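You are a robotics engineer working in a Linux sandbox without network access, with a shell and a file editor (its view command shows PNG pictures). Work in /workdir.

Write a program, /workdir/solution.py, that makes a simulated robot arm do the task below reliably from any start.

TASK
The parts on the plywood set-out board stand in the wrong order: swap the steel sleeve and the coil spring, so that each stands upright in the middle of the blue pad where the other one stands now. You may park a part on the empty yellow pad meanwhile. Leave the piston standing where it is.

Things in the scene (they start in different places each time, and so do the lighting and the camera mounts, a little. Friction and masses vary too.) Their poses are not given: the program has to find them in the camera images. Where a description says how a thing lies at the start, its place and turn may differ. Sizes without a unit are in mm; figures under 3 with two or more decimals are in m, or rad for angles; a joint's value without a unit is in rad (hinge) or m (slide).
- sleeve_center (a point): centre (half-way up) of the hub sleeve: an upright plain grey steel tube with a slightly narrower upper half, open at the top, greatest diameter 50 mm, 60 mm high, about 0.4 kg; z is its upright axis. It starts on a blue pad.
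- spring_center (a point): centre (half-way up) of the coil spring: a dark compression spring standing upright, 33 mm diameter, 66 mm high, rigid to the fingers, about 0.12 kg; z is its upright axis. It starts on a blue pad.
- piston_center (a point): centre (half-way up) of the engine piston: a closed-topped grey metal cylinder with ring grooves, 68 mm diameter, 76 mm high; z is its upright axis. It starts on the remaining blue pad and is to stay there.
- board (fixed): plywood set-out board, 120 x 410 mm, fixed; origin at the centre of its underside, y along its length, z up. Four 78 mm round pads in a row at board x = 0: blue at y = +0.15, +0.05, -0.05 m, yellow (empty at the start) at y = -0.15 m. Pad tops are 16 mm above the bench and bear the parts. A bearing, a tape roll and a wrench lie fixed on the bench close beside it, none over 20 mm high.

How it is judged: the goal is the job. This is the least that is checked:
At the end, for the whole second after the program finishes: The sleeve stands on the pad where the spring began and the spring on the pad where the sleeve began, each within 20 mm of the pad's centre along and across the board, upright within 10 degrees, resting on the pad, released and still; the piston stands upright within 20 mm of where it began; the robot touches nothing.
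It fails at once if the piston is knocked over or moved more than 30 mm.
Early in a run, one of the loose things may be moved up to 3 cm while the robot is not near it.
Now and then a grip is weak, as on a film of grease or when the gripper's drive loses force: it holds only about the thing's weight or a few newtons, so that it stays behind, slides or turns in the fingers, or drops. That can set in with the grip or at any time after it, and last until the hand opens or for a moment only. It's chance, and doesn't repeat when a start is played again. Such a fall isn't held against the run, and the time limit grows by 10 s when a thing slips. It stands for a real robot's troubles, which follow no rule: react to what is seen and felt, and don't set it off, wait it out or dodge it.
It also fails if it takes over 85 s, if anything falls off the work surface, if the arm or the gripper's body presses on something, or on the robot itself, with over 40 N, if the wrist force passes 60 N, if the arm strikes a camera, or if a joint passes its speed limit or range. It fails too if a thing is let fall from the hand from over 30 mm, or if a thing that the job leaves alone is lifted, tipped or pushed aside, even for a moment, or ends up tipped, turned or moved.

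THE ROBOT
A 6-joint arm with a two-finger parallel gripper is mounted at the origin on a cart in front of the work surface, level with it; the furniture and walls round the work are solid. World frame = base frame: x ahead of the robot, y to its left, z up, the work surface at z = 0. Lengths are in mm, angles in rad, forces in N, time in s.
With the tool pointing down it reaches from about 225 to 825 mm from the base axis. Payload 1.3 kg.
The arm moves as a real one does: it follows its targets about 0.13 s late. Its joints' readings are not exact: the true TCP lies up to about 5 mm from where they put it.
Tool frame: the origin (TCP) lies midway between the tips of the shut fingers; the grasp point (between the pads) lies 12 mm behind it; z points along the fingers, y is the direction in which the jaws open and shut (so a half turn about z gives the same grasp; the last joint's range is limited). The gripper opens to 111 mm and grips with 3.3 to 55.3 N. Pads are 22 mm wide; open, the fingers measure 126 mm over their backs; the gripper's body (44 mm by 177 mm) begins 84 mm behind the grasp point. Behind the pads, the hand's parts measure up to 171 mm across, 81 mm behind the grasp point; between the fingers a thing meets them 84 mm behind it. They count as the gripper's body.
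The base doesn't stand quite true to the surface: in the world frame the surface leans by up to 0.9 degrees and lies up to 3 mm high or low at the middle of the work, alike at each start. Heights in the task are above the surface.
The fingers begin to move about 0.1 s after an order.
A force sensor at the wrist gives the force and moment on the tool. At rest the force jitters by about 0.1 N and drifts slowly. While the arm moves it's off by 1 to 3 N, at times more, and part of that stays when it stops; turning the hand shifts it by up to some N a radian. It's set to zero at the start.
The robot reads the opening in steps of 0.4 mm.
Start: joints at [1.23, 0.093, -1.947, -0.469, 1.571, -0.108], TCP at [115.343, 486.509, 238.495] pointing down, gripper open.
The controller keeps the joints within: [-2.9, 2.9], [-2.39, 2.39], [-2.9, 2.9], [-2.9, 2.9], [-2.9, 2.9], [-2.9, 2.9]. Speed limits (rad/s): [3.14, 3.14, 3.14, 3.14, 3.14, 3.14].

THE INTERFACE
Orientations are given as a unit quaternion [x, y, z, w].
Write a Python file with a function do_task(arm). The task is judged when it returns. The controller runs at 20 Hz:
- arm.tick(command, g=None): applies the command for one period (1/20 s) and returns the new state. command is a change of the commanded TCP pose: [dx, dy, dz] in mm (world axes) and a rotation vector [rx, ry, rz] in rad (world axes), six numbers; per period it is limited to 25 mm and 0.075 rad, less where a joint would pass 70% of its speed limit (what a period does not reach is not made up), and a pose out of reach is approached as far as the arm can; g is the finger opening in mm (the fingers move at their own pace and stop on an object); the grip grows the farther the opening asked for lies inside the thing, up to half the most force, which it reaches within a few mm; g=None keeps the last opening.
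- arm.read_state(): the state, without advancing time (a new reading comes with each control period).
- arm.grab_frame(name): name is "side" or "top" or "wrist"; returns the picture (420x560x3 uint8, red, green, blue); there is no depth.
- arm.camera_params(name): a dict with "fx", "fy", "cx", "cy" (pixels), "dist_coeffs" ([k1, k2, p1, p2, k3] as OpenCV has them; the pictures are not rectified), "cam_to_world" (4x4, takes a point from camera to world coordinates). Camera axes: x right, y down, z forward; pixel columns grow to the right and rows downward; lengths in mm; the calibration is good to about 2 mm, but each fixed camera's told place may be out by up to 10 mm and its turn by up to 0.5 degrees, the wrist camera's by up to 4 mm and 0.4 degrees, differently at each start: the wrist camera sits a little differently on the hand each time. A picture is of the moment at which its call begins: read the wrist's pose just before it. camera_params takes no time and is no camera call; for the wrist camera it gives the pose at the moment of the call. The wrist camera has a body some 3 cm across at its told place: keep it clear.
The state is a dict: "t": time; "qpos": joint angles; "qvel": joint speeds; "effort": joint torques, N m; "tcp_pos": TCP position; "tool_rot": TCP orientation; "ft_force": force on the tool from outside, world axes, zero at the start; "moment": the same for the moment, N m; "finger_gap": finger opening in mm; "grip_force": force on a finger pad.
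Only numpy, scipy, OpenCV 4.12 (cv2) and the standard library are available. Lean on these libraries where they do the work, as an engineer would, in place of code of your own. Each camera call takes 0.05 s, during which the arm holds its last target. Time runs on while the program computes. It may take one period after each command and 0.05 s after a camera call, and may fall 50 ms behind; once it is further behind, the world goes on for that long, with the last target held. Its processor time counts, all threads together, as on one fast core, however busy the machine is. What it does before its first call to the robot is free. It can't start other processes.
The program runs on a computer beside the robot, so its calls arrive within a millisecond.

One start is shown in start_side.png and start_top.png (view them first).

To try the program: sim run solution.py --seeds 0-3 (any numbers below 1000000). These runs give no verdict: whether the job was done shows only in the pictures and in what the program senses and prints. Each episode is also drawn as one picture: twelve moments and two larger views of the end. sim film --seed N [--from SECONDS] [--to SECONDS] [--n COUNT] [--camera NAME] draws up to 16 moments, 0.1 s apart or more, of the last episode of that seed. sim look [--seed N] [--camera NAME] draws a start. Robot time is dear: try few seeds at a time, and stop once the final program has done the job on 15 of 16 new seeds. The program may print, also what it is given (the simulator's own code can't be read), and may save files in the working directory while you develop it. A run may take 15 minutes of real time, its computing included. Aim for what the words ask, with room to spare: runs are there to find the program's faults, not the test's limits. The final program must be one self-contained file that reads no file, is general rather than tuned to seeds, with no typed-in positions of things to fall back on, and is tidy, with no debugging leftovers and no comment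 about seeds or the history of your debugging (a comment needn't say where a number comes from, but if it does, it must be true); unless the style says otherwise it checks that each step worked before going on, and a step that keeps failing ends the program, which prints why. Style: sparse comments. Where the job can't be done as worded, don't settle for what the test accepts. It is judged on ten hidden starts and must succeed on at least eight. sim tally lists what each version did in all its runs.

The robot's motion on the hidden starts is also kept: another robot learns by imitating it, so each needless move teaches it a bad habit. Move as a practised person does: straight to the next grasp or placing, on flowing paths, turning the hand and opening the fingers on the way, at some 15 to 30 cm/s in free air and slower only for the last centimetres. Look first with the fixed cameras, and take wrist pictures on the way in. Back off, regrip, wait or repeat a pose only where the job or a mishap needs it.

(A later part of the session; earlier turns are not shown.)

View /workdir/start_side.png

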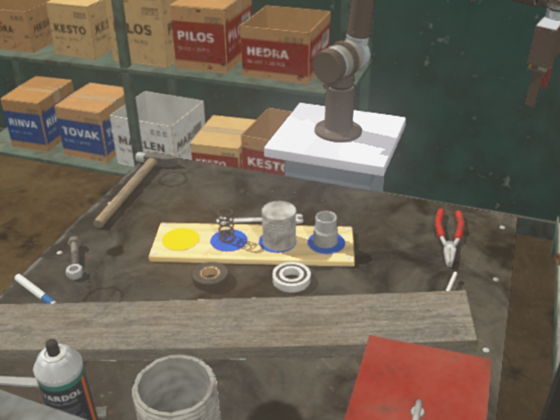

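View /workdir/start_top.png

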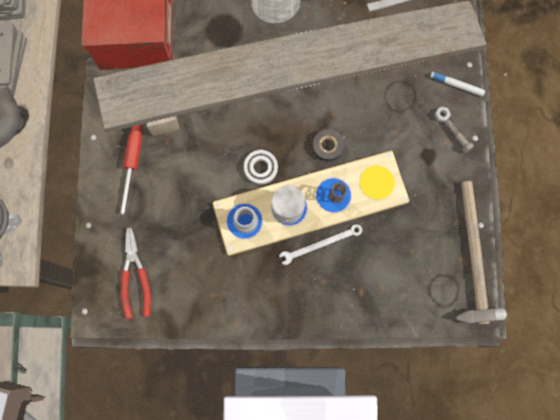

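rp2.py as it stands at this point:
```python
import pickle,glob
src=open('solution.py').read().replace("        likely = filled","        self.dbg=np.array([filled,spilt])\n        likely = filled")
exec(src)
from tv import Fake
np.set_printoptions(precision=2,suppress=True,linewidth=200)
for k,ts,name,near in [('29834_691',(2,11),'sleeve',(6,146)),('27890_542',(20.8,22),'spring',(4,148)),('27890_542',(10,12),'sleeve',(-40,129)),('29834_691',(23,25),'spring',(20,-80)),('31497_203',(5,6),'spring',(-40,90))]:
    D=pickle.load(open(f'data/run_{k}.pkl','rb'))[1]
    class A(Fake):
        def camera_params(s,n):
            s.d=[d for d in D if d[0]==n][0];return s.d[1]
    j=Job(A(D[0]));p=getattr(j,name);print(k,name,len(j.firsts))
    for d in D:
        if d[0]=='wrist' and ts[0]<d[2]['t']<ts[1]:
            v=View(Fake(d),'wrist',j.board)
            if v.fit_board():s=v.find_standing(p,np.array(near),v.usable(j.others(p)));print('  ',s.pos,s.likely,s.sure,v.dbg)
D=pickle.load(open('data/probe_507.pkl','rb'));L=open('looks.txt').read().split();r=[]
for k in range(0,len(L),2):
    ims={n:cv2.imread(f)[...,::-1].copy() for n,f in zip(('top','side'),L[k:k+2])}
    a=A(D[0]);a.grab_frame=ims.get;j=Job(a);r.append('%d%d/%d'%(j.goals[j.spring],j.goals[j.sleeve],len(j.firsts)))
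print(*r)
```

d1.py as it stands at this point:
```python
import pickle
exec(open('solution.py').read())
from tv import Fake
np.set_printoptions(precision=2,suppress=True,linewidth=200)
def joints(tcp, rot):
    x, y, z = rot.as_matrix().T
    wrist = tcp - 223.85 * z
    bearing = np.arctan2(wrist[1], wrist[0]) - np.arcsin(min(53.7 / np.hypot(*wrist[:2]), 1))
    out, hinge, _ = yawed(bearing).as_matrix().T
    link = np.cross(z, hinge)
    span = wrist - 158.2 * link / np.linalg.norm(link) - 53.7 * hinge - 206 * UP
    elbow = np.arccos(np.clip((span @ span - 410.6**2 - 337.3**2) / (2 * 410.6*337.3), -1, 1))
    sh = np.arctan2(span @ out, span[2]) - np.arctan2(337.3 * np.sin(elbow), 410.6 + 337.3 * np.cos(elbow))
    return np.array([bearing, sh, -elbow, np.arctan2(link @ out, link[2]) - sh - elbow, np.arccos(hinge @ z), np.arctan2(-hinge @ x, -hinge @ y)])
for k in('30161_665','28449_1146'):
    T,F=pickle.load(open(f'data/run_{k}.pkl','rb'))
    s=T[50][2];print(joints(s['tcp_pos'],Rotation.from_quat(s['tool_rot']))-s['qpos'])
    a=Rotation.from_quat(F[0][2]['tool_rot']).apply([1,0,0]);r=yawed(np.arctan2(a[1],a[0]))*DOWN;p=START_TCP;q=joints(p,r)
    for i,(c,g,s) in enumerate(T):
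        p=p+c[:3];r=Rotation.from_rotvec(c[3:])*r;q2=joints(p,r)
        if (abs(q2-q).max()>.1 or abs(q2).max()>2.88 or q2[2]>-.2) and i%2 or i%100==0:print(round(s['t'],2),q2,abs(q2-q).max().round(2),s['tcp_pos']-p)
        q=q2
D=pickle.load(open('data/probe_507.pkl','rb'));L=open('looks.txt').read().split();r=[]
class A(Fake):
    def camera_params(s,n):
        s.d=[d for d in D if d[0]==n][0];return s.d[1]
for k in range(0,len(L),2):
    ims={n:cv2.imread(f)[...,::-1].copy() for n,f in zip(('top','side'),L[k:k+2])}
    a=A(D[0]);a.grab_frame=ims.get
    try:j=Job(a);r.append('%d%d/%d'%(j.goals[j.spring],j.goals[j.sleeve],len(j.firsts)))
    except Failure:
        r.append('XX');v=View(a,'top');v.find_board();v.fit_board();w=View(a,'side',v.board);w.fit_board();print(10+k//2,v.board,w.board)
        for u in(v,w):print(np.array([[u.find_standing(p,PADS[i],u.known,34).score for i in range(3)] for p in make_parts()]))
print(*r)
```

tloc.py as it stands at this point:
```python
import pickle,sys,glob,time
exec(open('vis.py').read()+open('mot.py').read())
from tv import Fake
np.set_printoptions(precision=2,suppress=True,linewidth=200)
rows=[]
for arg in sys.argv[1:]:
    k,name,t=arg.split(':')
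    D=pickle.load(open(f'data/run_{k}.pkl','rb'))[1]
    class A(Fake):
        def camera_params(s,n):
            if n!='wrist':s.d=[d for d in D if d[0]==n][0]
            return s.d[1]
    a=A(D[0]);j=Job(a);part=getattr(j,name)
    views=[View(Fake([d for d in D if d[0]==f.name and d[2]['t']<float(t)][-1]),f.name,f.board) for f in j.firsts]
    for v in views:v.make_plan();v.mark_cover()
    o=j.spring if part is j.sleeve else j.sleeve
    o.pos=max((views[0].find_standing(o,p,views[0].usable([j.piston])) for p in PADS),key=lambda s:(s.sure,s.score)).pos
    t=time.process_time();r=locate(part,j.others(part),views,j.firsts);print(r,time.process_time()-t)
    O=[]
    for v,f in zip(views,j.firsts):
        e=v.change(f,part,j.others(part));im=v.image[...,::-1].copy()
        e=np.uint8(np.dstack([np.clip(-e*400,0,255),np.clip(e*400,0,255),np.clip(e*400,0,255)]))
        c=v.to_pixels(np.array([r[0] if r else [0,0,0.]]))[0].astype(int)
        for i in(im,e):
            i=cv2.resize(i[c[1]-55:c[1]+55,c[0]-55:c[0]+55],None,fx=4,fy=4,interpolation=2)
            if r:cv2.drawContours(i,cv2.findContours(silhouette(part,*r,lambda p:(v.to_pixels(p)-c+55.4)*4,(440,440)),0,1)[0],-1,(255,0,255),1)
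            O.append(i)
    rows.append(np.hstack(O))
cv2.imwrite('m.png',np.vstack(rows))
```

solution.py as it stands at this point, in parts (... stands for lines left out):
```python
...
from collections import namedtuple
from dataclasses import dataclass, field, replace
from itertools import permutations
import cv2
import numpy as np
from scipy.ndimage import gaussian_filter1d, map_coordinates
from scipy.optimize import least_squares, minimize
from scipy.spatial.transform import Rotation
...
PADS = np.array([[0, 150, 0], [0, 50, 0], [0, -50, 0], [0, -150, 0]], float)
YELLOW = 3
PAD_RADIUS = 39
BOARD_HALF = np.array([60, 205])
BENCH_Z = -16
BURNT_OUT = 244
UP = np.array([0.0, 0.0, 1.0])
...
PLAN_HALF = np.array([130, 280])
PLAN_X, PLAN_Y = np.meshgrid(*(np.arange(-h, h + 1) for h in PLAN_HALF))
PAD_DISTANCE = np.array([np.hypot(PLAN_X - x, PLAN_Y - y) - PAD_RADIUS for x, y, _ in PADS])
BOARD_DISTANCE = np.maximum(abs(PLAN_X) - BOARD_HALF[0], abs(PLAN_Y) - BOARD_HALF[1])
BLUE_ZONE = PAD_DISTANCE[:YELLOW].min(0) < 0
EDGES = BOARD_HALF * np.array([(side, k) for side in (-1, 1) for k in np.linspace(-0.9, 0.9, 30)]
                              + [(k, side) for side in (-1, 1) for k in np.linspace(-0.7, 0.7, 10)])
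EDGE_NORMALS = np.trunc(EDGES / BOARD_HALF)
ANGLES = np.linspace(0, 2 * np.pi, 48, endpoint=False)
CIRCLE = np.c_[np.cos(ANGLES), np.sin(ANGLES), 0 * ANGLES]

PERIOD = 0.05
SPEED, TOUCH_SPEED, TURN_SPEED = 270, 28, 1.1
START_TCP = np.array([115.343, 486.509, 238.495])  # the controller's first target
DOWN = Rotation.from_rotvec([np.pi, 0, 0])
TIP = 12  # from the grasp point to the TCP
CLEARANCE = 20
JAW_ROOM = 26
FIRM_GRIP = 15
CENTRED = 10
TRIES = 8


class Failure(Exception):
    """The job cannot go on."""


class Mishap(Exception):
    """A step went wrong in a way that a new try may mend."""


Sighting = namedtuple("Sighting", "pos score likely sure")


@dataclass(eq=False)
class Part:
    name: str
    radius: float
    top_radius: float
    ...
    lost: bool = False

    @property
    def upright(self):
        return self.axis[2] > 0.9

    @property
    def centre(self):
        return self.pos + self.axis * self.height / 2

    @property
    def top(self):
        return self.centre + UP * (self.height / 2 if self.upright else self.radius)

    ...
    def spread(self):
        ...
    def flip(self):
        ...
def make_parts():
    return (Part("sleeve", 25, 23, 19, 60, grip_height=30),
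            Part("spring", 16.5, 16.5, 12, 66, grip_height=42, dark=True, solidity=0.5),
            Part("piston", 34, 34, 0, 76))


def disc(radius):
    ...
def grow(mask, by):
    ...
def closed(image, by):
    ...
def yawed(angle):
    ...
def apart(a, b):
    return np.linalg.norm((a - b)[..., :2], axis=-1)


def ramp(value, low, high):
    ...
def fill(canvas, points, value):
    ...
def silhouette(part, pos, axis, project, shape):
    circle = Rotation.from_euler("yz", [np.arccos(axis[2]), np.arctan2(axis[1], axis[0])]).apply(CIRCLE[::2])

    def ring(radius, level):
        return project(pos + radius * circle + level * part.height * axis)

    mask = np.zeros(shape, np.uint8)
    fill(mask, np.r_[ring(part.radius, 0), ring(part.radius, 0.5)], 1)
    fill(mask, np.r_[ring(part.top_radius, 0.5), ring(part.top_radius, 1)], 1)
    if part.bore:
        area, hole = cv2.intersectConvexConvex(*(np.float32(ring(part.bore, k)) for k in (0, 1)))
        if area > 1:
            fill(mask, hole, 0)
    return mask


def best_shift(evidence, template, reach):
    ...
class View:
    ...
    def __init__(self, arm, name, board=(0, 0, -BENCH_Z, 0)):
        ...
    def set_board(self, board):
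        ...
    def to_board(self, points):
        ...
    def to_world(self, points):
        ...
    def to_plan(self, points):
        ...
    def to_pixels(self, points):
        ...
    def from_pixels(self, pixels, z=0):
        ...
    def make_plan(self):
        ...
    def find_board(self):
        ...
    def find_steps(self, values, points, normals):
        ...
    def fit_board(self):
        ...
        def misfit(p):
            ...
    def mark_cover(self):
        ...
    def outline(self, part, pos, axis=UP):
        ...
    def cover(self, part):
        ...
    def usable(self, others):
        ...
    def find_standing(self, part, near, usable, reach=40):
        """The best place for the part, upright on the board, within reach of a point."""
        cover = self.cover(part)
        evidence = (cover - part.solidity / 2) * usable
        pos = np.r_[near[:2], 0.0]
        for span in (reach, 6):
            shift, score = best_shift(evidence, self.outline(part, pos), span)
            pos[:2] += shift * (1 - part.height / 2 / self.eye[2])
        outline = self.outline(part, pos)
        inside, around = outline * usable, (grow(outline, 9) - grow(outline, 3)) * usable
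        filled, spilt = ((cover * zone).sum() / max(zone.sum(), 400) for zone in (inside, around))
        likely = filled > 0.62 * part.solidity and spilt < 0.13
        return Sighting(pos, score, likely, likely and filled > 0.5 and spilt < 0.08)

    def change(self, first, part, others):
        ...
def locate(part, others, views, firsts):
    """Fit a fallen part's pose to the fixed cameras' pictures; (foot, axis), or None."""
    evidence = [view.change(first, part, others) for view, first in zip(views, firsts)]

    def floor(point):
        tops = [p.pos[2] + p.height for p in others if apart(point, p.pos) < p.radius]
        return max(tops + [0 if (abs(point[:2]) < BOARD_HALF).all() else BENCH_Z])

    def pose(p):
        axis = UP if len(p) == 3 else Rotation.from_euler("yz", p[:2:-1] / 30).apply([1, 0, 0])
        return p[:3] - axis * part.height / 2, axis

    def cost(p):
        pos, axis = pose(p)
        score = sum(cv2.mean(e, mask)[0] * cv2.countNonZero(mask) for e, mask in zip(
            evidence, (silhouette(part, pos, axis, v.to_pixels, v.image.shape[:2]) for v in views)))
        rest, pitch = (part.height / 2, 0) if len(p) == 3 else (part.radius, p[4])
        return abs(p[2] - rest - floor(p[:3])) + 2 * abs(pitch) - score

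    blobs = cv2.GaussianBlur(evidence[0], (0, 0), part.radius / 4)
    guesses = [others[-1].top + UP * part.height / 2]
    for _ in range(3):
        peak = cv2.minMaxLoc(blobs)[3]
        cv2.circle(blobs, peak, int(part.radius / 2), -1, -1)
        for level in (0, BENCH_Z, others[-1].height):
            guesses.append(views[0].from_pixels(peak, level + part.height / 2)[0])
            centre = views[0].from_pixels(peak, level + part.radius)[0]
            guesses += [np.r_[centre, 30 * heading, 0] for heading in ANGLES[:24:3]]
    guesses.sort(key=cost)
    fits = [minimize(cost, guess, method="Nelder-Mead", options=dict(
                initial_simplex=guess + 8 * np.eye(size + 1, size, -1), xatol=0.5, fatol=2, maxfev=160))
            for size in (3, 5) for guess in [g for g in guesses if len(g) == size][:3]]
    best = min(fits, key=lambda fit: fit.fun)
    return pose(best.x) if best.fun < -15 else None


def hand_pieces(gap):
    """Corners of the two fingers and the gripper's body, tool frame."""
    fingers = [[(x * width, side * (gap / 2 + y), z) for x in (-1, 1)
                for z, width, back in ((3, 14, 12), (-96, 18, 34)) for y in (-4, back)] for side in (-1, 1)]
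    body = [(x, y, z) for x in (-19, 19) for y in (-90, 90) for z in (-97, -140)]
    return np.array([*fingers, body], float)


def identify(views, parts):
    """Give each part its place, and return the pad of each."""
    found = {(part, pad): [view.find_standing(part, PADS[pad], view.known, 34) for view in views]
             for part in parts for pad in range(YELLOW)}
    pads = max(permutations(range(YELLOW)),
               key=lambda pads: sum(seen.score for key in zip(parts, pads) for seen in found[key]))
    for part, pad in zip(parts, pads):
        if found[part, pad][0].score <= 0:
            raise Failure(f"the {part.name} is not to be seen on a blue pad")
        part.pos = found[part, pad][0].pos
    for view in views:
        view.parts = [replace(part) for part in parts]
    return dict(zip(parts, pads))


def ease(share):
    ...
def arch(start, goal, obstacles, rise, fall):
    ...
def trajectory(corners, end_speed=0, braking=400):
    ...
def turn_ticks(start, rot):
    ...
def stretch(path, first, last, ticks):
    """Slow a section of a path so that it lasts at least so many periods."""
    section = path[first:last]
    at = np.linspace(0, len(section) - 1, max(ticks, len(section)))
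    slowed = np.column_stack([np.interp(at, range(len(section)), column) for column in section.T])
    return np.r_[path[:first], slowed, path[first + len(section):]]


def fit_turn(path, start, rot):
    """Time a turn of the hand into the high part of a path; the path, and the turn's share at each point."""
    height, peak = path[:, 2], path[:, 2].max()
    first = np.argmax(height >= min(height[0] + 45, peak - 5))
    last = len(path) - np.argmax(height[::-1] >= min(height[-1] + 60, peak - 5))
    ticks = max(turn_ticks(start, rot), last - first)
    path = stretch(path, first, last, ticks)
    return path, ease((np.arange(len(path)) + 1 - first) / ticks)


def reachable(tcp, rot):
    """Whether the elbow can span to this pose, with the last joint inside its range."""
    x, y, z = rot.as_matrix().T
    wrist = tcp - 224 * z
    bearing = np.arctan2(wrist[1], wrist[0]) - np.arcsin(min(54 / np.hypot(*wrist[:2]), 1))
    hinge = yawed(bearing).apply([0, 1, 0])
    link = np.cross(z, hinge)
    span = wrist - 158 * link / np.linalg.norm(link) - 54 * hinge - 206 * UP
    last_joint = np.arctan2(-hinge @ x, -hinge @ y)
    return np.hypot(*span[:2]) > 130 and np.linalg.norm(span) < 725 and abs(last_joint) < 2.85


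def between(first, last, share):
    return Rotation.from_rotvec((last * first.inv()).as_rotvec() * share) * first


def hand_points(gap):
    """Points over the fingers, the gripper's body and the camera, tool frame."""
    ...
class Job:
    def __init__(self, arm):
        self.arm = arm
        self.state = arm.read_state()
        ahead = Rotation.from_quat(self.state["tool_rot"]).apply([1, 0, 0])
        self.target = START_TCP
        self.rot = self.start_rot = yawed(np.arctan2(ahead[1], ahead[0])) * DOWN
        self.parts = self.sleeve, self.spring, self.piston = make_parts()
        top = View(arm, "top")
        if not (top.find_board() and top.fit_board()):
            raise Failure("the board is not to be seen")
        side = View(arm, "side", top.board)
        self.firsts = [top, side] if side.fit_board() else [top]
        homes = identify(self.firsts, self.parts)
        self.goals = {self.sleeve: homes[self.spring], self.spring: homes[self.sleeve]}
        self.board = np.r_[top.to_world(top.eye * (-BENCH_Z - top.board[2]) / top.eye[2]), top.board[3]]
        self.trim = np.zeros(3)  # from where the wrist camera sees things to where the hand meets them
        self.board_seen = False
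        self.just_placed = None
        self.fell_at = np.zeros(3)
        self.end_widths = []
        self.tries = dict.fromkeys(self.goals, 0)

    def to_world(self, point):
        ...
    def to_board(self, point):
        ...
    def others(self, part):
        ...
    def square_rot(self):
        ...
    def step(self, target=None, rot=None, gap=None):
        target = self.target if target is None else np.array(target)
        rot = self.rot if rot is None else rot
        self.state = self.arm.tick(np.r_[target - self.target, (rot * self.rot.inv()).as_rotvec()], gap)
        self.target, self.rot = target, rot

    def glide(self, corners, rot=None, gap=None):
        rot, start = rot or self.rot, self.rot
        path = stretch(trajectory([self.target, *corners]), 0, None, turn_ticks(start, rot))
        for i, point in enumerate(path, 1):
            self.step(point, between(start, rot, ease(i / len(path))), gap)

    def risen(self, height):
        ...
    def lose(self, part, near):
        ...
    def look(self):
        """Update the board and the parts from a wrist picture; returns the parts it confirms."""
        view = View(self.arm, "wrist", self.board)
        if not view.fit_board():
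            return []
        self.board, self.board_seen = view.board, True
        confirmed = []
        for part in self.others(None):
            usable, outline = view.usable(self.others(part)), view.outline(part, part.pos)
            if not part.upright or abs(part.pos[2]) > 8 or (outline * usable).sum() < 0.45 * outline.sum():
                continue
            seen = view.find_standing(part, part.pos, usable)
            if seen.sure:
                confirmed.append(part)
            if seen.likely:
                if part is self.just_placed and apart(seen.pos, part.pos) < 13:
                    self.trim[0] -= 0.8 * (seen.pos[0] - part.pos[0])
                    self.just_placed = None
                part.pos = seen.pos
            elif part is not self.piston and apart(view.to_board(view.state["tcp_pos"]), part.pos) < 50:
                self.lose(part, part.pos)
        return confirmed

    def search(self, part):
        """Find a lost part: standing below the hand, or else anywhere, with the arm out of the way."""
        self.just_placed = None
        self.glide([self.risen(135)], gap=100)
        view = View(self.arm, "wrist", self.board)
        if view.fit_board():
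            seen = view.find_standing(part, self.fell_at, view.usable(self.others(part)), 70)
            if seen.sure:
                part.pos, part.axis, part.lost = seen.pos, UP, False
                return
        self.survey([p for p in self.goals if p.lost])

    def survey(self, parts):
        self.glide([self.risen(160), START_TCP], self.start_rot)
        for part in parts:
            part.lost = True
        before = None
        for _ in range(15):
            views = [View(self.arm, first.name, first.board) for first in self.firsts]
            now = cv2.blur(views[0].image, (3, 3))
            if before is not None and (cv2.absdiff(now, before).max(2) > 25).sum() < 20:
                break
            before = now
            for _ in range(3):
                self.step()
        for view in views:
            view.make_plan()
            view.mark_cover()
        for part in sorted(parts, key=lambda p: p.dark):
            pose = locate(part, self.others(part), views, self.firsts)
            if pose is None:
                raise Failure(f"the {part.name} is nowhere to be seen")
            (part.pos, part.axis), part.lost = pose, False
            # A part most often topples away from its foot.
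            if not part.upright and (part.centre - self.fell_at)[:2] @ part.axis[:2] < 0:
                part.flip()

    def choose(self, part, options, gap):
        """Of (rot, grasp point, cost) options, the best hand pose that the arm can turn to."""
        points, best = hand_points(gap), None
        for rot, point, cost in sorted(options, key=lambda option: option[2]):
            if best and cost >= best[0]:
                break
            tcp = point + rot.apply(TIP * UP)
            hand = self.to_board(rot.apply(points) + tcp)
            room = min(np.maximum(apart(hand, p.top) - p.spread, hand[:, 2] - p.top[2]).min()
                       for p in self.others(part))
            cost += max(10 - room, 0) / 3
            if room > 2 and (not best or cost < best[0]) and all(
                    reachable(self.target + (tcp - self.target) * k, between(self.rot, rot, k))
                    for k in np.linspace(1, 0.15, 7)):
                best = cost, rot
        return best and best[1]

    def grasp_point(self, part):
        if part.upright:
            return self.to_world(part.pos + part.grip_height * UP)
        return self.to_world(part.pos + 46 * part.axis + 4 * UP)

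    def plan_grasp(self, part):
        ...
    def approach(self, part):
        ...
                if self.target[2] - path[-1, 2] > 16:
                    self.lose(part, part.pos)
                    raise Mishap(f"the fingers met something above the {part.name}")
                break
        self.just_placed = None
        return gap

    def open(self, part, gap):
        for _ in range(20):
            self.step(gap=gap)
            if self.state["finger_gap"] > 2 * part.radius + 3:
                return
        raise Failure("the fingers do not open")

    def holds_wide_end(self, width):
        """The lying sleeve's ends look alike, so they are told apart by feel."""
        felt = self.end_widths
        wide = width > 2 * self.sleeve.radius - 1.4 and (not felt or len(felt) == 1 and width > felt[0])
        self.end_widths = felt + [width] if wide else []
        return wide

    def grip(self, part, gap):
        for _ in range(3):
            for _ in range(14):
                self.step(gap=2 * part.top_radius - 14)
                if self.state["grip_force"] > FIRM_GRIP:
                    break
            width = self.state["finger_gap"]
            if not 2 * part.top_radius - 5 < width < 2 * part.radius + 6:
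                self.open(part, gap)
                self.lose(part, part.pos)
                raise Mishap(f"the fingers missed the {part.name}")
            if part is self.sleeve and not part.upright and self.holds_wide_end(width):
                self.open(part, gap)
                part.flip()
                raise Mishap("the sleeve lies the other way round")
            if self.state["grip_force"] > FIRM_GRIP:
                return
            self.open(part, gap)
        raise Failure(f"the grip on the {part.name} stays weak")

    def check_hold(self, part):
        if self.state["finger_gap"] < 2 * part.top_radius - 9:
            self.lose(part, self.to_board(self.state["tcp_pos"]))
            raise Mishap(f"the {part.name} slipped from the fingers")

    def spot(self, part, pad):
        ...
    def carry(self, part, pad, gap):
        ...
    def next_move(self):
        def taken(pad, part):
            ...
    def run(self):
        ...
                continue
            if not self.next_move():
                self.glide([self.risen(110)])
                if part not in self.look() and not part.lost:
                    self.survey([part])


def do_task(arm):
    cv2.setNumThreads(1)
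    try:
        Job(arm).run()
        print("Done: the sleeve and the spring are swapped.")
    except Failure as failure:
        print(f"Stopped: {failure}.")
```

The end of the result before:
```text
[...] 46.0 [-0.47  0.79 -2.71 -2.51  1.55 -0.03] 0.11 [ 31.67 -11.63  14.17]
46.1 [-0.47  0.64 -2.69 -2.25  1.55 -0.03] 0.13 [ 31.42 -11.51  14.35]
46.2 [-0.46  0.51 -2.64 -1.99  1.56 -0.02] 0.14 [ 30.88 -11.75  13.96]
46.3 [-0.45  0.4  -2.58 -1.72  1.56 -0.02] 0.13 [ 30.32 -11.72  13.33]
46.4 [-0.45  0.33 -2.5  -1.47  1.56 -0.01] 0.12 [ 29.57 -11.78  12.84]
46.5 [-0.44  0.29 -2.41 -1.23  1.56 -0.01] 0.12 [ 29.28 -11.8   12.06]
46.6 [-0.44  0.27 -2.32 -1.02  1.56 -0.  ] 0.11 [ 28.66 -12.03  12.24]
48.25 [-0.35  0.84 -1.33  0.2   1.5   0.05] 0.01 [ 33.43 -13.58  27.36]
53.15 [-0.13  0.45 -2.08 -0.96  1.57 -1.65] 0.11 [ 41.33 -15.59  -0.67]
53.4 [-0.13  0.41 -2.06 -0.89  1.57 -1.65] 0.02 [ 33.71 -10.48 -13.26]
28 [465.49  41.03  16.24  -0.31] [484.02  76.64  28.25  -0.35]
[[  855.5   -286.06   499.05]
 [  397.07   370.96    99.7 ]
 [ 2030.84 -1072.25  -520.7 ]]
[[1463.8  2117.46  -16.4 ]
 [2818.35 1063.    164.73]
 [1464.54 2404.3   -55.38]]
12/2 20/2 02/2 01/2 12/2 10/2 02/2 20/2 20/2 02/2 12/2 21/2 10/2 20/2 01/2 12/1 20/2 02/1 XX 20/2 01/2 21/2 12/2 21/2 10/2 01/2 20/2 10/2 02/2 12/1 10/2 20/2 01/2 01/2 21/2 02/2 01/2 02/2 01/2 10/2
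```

```bash
cd /workdir; python3 - <<'E'
s=open('solution.py').read()
def rep(a,b):
    global s
    assert s.count(a)==1,(a,s.count(a))
    s=s.replace(a,b)
def span(a,b,new):
    global s
    i=s.index(a);j=s.index(b,i);s=s[:i]+new+s[j:]
span("def identify","def ease",'''def identify(view, parts):
    """Give each part its place, and return the pad of each."""
    found = {(part, pad): view.find_standing(part, PADS[pad], view.known, 34)
             for part in parts for pad in range(YELLOW)}
    pads = max(permutations(range(YELLOW)), key=lambda pads: sum(found[key].score for key in zip(parts, pads)))
    for part, pad in zip(parts, pads):
        if found[part, pad].score <= 0:
            raise Failure(f"the {part.name} is not to be seen on a blue pad")
        part.pos = found[part, pad].pos
    return dict(zip(parts, pads))


''')
span("def reachable","def between",'''def joints(tcp, rot):
    """The arm's joint angles for a pose, elbow up."""
    shoulder_z, offset, upper, fore, link_length, hand = ARM
    x, y, z = rot.as_matrix().T
    wrist = tcp - hand * z
    bearing = np.arctan2(wrist[1], wrist[0]) - np.arcsin(min(offset / np.hypot(*wrist[:2]), 1))
    out, hinge, _ = yawed(bearing).as_matrix().T
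    link = np.cross(z, hinge)
    span = wrist - link_length * link / np.linalg.norm(link) - offset * hinge - shoulder_z * UP
    elbow = np.arccos(np.clip((span @ span - upper ** 2 - fore ** 2) / (2 * upper * fore), -1, 1))
    shoulder = np.arctan2(span @ out, span[2]) - np.arctan2(fore * np.sin(elbow), upper + fore * np.cos(elbow))
    return np.array([bearing, shoulder, -elbow, np.arctan2(link @ out, link[2]) - shoulder - elbow,
                     np.arccos(-hinge @ z), np.arctan2(-hinge @ x, -hinge @ y)])


def reachable(tcp, rot):
    angles = abs(joints(tcp, rot))
    return angles[2] > 0.45 and (angles < JOINT_ROOM).all()


''')
rep("TIP = 12 ","ARM = (206, 53.7, 410.6, 337.3, 158.2, 223.9)\nJOINT_ROOM = (2.8, 1.4, 2.6, 2.5, 2.7, 2.85)\nJOINT_STEP = 0.09  # a period; the controller drops what passes 0.11\nTIP = 12 ")
rep("270, 28, 1.1","270, 28, 1.0");rep("JAW_ROOM = 26","JAW_ROOM = 30")
span("        self.state = self.arm.tick(","    def glide",'''        count = int(abs(joints(target, rot) - joints(self.target, self.rot)).max() / JOINT_STEP) + 1
        command = np.r_[target - self.target, (rot * self.rot.inv()).as_rotvec()] / count
        for _ in range(count):
            self.state = self.arm.tick(command, gap)
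        self.target, self.rot = target, rot

''')
span('        side = View(arm, "side"',"        self.trim =",'''        homes = identify(top, self.parts)
        self.goals = {self.sleeve: homes[self.spring], self.spring: homes[self.sleeve]}
        self.board = np.r_[top.to_world(top.eye * (-BENCH_Z - top.board[2]) / top.eye[2]), top.board[3]]
        side = View(arm, "side", self.board)
        self.firsts = [top, side] if side.fit_board() else [top]
        top.parts = side.parts = [replace(part) for part in self.parts]
''')
rep('''        likely = filled > 0.62 * part.solidity and spilt < 0.13''','''        likely = inside.sum() > 0.4 * outline.sum() and filled > 0.62 * part.solidity and spilt < 0.13''')
rep('''            if not part.upright or abs(part.pos[2]) > 8 or (outline * usable).sum() < 0.45 * outline.sum():
''','''            shown = (outline * usable).sum() / max(outline.sum(), 1)
            if not part.on_board or shown < 0.1:
''')
rep('''            elif part is not self.piston and apart(view.to_board(view.state["tcp_pos"]), part.pos) < 50:''',
'''            elif part in self.goals and shown > 0.5 and apart(view.state["tcp_pos"], view.to_world(part.pos)) < 50:''')
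rep('''    @property
    def centre''','''    @property
    def on_board(self):
        return self.upright and abs(self.pos[2]) < 8

    @property
    def centre''')
rep('''    fill(mask, np.r_[ring(part.radius, 0), ring(part.radius, 0.5)], 1)
    fill(mask, np.r_[ring(part.top_radius, 0.5), ring(part.top_radius, 1)], 1)
''','''    fill(mask, np.r_[ring(part.radius, 0), ring(part.radius, 0.5)], 1)
    fill(mask, np.r_[ring(part.top_radius, 0.5), ring(part.top_radius, 1)], 1)
''')
rep('"sleeve", 25, 23, 19','"sleeve", 24.5, 21.5, 18.5')
rep("view.usable(self.others(part)), 70)","view.usable(self.others(part)), 80)")
span("        self.survey([p for p in self.goals if p.lost])","        before = None",'''        self.survey()

    def survey(self):
        self.glide([self.risen(160), START_TCP], self.start_rot)
''')
rep('''        for part in sorted(parts, key=lambda p: p.dark):
''','''        for part in self.others(None):  # a falling part may have struck the others
            seen = views[0].find_standing(part, part.pos, views[0].usable(self.others(part)), 20)
            if part.on_board and (seen.sure or seen.score > 200 and apart(seen.pos, part.pos) < 5):
                part.pos = seen.pos
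            elif part in self.goals:
                part.lost = True
        for part in [p for p in self.goals if p.lost]:
''')
rep('''            # A part most often topples away from its foot.
            if not part.upright and''','''            # The spring's ends look alike; it most likely toppled away from its foot.
            if part is self.spring and''')
rep('''"""The lying sleeve's ends look alike, so they are told apart by feel."""''','''"""The cameras may mistake the lying sleeve's ends; the fingers feel the difference."""''')
rep("2 * self.sleeve.radius - 1.4","2 * self.sleeve.radius - 1")
rep('''    fits = [minimize(cost, guess, method="Nelder-Mead", options=dict(
                initial_simplex=guess + 8 * np.eye(size + 1, size, -1), xatol=0.5, fatol=2, maxfev=160))
            for size in (3, 5) for guess in [g for g in guesses if len(g) == size][:3]]
    best = min(fits, key=lambda fit: fit.fun)
''','''    fits = [refine(guess) for size in (3, 5) for guess in [g for g in guesses if len(g) == size][:3]]
    fits += [refine(fit.x + [0, 0, 0, 30 * np.pi, -2 * fit.x[4]]) for fit in fits[3:]]
    best = min(fits, key=lambda fit: fit.fun)
''')
rep('''    blobs = cv2''','''    def refine(guess):
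        simplex = guess + 8 * np.eye(len(guess) + 1, len(guess), -1)
        return minimize(cost, guess, method="Nelder-Mead",
                        options=dict(initial_simplex=simplex, xatol=0.5, fatol=2, maxfev=160))

    blobs = cv2''')
rep('''    def pose(p):
''','''    def pose(p):
        """p is the centre and, for a lying part, 30 times its heading and pitch."""
''')
rep('''                    reachable(self.target + (tcp - self.target) * k, between(self.rot, rot, k))
                    for k in np.linspace(1, 0.15, 7)):''','''                    reachable(self.target + (tcp - self.target) * k + 100 * UP, between(self.rot, rot, k))
                    for k in np.linspace(1, 0.15, 7)):''')
rep("(not best or cost < best[0]) and all(","(not best or cost < best[0]) and reachable(tcp, rot) and all(")
rep("        return best and best[1]\n","        return best[1] if best else None\n")
rep("rot, start = rot or self.rot, self.rot","rot, start = self.rot if rot is None else rot, self.rot")
span("    def grasp_point","    def open",'''    def grasp_point(self, part, level):
        return self.to_world(part.pos + level * part.axis + (0 if part.upright else 4) * UP)

    def plan_grasp(self, part):
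        square = self.square_rot()
        if part.upright:
            ways = [(True, part.grip_height, [(yawed(a) * square, abs(a)) for a in ANGLES[::2] - np.pi])]
        else:
            # Leaning over the top end, the hand leans the other way once the part is righted.
            # Where there is no room for that, the part is first laid down in the open.
            heading = yawed(self.board[3] + np.arctan2(part.axis[1], part.axis[0]))

            def leaning(*leans):
                rots = [(heading * Rotation.from_euler("y", lean, degrees=True) * yawed(half) * DOWN, lean)
                        for lean in leans for half in (0, np.pi)]
                return [(r, abs(lean - leans[0]) / 10 + (r * square.inv()).magnitude()) for r, lean in rots]

            ways = [(True, 49, leaning(45, 35, 55, 27)), (False, 24, leaning(0, -20, 20))]
        for stands, level, rots in ways:
            point = self.grasp_point(part, level)
            for gap in 2 * part.radius + np.array([JAW_ROOM, 20, 12]):
                rot = self.choose(part, [(r, point, cost) for r, cost in rots], gap)
                if rot is not None:
                    return Grasp(rot, level, gap, stands)
        raise Failure(f"the hand cannot get at the {part.name}")

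    def approach(self, part, grasp):
        start, tip = self.rot, grasp.rot.apply(TIP * UP)
        obstacles = [(self.to_world(p.top), p.spread + 30) for p in self.parts]
        corners = arch(self.target, self.grasp_point(part, grasp.level) + tip, obstacles, 0, 0)
        path = with_turn(trajectory(corners, braking=400 if part.upright else 120), start, grasp.rot)
        left_part = self.target[2] < self.board[2] + 60
        origin, looks, rest, gap = self.target, [55, 26, 7], None, None
        while len(path):
            goal, point, path = path[-1, :3], path[0], path[1:]
            leaving, remaining = apart(point, np.r_[origin, 0]) > 8, apart(point[:3], goal)
            if remaining < 26 or leaving and grasp.gap > self.state["finger_gap"]:
                gap = grasp.gap
            self.step(point[:3], between(start, grasp.rot, point[3]), gap)
            if looks and len(path) and (remaining < looks[0] or left_part and leaving):
                confirmed = part in self.look()
                looks = [d for d in looks if d < remaining and not (confirmed and remaining < 55 and d > 7)]
                left_part, rest = False, self.state["ft_force"][2]
                if not (looks or self.board_seen) and part.upright:
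                    self.lose(part, part.pos)
                if any(p.lost for p in self.parts):
                    raise Mishap("a part is not where it was")
                path = steer(path, self.target, self.grasp_point(part, grasp.level) + tip - goal,
                             self.to_world(part.top)[2] + 8)
            elif not looks and self.state["ft_force"][2] > rest + 8:
                self.step(np.r_[self.target[:2], self.state["tcp_pos"][2] + 1])
                if self.target[2] - goal[2] > 16:
                    self.lose(part, part.pos)
                    raise Mishap(f"the fingers met something above the {part.name}")
                break
        self.just_placed = None

''')
rep("apart(point, np.r_[origin, 0]) > 8, apart(point[:3], goal)","apart(point, origin) > 8, apart(point, goal)")
rep("np.linalg.norm((a - b)[..., :2], axis=-1)","np.linalg.norm(a[..., :2] - b[..., :2], axis=-1)")
rep('''def fit_turn(path, start, rot):
    """Time a turn of the hand into the high part of a path; the path, and the turn's share at each point."""''','''def with_turn(path, start, rot):
    """Time a turn of the hand into the high part of a path, and add its progress as a fourth column."""''')
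rep('''    return path, ease((np.arange(len(path)) + 1 - first) / ticks)
''','''    return np.c_[path, ease((np.arange(len(path)) + 1 - first) / ticks)]


def steer(path, here, shift, height):
    """Bend the rest of a path onto a shifted goal; a large shift is made good above the given height."""
    path, ticks = np.r_[[np.r_[here, path[0, 3]]], path], 8
    size = np.hypot(*shift[:2])
    if size > 6:
        above = max(np.flatnonzero(path[:, 2] > height), default=0) + 1
        ticks = max(above, int(2 + size / 4))
        path = stretch(path, 0, above, ticks)
    path[:, :3] += shift * ease(np.arange(len(path)) / min(ticks, len(path) - 1))[:, None]
    return path[1:]
''')
rep('Sighting = namedtuple("Sighting", "pos score likely sure")','Sighting = namedtuple("Sighting", "pos score likely sure")\nGrasp = namedtuple("Grasp", "rot level gap stands")')
span("    def check_hold","    def spot",'')
span("    def carry","def do_task",'''    def carry(self, part, pad, grasp):
        point = self.state["tcp_pos"] - self.rot.apply(TIP * UP)
        hold = self.rot.inv().apply(point - self.to_world(part.centre)) * [1, 0, 1]
        axis = self.rot.inv().apply(yawed(self.board[3]).apply(part.axis))
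        centre = self.spot(part, pad) + (part.height / 2 if grasp.stands else part.radius) * UP
        if grasp.stands:
            righted = Rotation.align_vectors([UP], [self.rot.apply(axis)])[0] * self.rot
            rots = [yawed(a) * righted for a in ANGLES[::2]]
        else:
            rots = [yawed(half + a - np.arctan2(part.axis[1], part.axis[0])) * self.rot
                    for half in (0, np.pi) for a in (-0.3, 0, 0.3)]
        rot = self.choose(part, [(r, self.to_world(centre) + r.apply(hold), (r * self.rot.inv()).magnitude())
                                 for r in rots], 2 * part.radius + 14)
        if rot is None:
            self.open(part, grasp.gap)
            raise Failure(f"there is no room to set the {part.name} down")
        goal, start = self.to_world(centre) + rot.apply(hold + TIP * UP), self.rot
        hang = goal - self.to_world(self.spot(part, pad))
        # A part not yet visited may have shifted since it was seen.
        obstacles = [(self.to_world(p.top) + hang + 8 * UP, p.spread + part.spread + 25 * (self.tries.get(p) == 0))
                     for p in self.others(part)]
        rise, fall = (52, 26) if part.upright else (90, 50)
        path = trajectory(arch(self.target, goal + 7 * UP, obstacles, rise, fall), TOUCH_SPEED)
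        path = with_turn(path, start, rot)
        feeling = path[-1] - np.outer(np.arange(1, 18), [0, 0, TOUCH_SPEED * PERIOD, 0])
        empty, loads, held_at = self.state["ft_force"][2], [], self.state["tcp_pos"]
        for i, point in enumerate(np.r_[path, feeling]):
            self.step(point[:3], between(start, rot, point[3]))
            if self.state["grip_force"] > 1:
                held_at = self.state["tcp_pos"]
            if self.state["finger_gap"] < 2 * part.top_radius - 9:
                self.lose(part, self.to_board(held_at))
                raise Mishap(f"the {part.name} slipped from the fingers")
            loads.append(self.state["ft_force"][2])
            above = self.state["tcp_pos"][2] - goal[2]
            if i > max(path[:, 2].argmax(), 12) and above < 30 and apart(self.state["tcp_pos"], goal) < 20:
                carried = np.median(loads[-12:-2])
                if loads[-1] > (carried + 2.7 if above < 10 else max(carried + 5, empty + 3)):
                    break
        self.just_placed = part if part.upright and (rot * self.square_rot().inv()).magnitude() < 0.2 else None
        part.axis = UP if grasp.stands else yawed(-self.board[3]).apply(rot.apply(axis))
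        part.pos = centre - part.axis * part.height / 2
        gap = grasp.gap if self.room(part, goal, rot, grasp.gap) > 5 else 2 * part.radius + 12
        self.step(np.r_[self.target[:2], self.state["tcp_pos"][2]], gap=gap)
        self.open(part, gap)

    def free_pad(self, part):
        """Its own goal if that is free, or else the yellow pad, or None."""
        for pad in (self.goals[part], YELLOW):
            if all(apart(p.centre, PADS[pad]) > p.spread + part.radius + (6 if pad == YELLOW else 18)
                   for p in self.goals if p is not part):
                return pad
        return None

    def next_part(self):
        todo = [p for p, pad in self.goals.items() if not p.on_board or apart(p.pos, self.spot(p, pad)) > CENTRED]
        hand = self.to_board(self.target)
        return min(todo, default=None, key=lambda p: (
            self.free_pad(p) is None, p.on_board, self.free_pad(p) == YELLOW, abs(p.pos[1] - hand[1])))

    def move(self, part):
        self.tries[part] += 1
        if self.tries[part] > TRIES:
            raise Failure(f"the {part.name} is not in its place after {TRIES} tries")
        grasp = self.plan_grasp(part)
        self.approach(part, grasp)
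        pad = self.free_pad(part)
        if pad is None:
            raise Mishap(f"no pad is free for the {part.name}")
        self.grip(part, grasp)
        self.carry(part, pad, grasp)
        if self.next_part() is None:
            self.glide([self.risen(110)])
            if part not in self.look():
                self.lose(part, part.pos)

    def run(self):
        while True:
            for part in self.goals:
                if part.lost:
                    self.search(part)
            part = self.next_part()
            if part is None:
                return
            try:
                self.move(part)
            except Mishap as mishap:
                print(f"Trying again: {mishap}.")


''')
span("    def choose","            cost += max",'''    def room(self, part, tcp, rot, gap):
        """The hand's clearance from the other parts."""
        hand = self.to_board(rot.apply(hand_points(gap)) + tcp)
        return min(np.maximum(apart(hand, p.top) - p.spread, hand[:, 2] - p.top[2]).min() for p in self.others(part))

    def choose(self, part, options, gap):
        """Of (rot, grasp point, cost) options, the best hand pose that the arm can turn to."""
        best = None
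        for rot, point, cost in sorted(options, key=lambda option: option[2]):
            if best and cost >= best[0]:
                break
            tcp = point + rot.apply(TIP * UP)
            room = self.room(part, tcp, rot, gap)
''')
i=s.index("    def grip(");j=s.index("    def spot")
g=s[i:j].replace("part, gap):","part, grasp):").replace("self.open(part, gap)","self.open(part, grasp.gap)").replace("not part.upright and self.holds","grasp.stands and not part.upright and self.holds")
s=s[:i]+g+s[j:]
open('solution.py','w').write(s)
E
sed -i "s/open('vis.py').read()+open('mot.py').read()/open('solution.py').read()/" tloc.py
python3 tloc.py 27890_542:sleeve:9 27541_294:sleeve:11 28449_1146:sleeve:12 28449_1146:sleeve:28 28093_393:sleeve:20 30161_665:spring:15; python3 rp2.py | tail -13; sim film --seed 31 --from 5 --to 8 --n 8
```

View /workdir/m.png

```text
(array([-28.61, 107.94,  25.38]), array([-0.71,  0.7 , -0.01])) 1.879709958
(array([  0.49, -41.53,  24.96]), array([-0.3 ,  0.95, -0.01])) 1.6888365319999998
(array([101.52,   8.97,   8.01]), array([-0.43,  0.9 ,  0.02])) 1.730522604999999
(array([102.25,  17.31,   7.93]), array([-0.53,  0.84,  0.09])) 1.7216915480000008
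(array([ -1.42, 140.96,  24.4 ]), array([-0.2 , -0.98, -0.  ])) 1.8959428739999993
(array([128.09, -10.22,   4.37]), array([-0.88, -0.45, -0.12])) 1.8068736960000003
29834_691 sleeve 2
picture: /workdir/pics/part_2_31.png
Traceback (most recent call last):
  File "/workdir/rp2.py", line 15, in <module>
    if v.fit_board():s=v.find_standing(p,np.array(near),v.usable(j.others(p)));print('  ',s.pos,s.likely,s.sure,v.dbg)
                                                                                                                ^^^^^
AttributeError: 'View' object has no attribute 'dbg'
```

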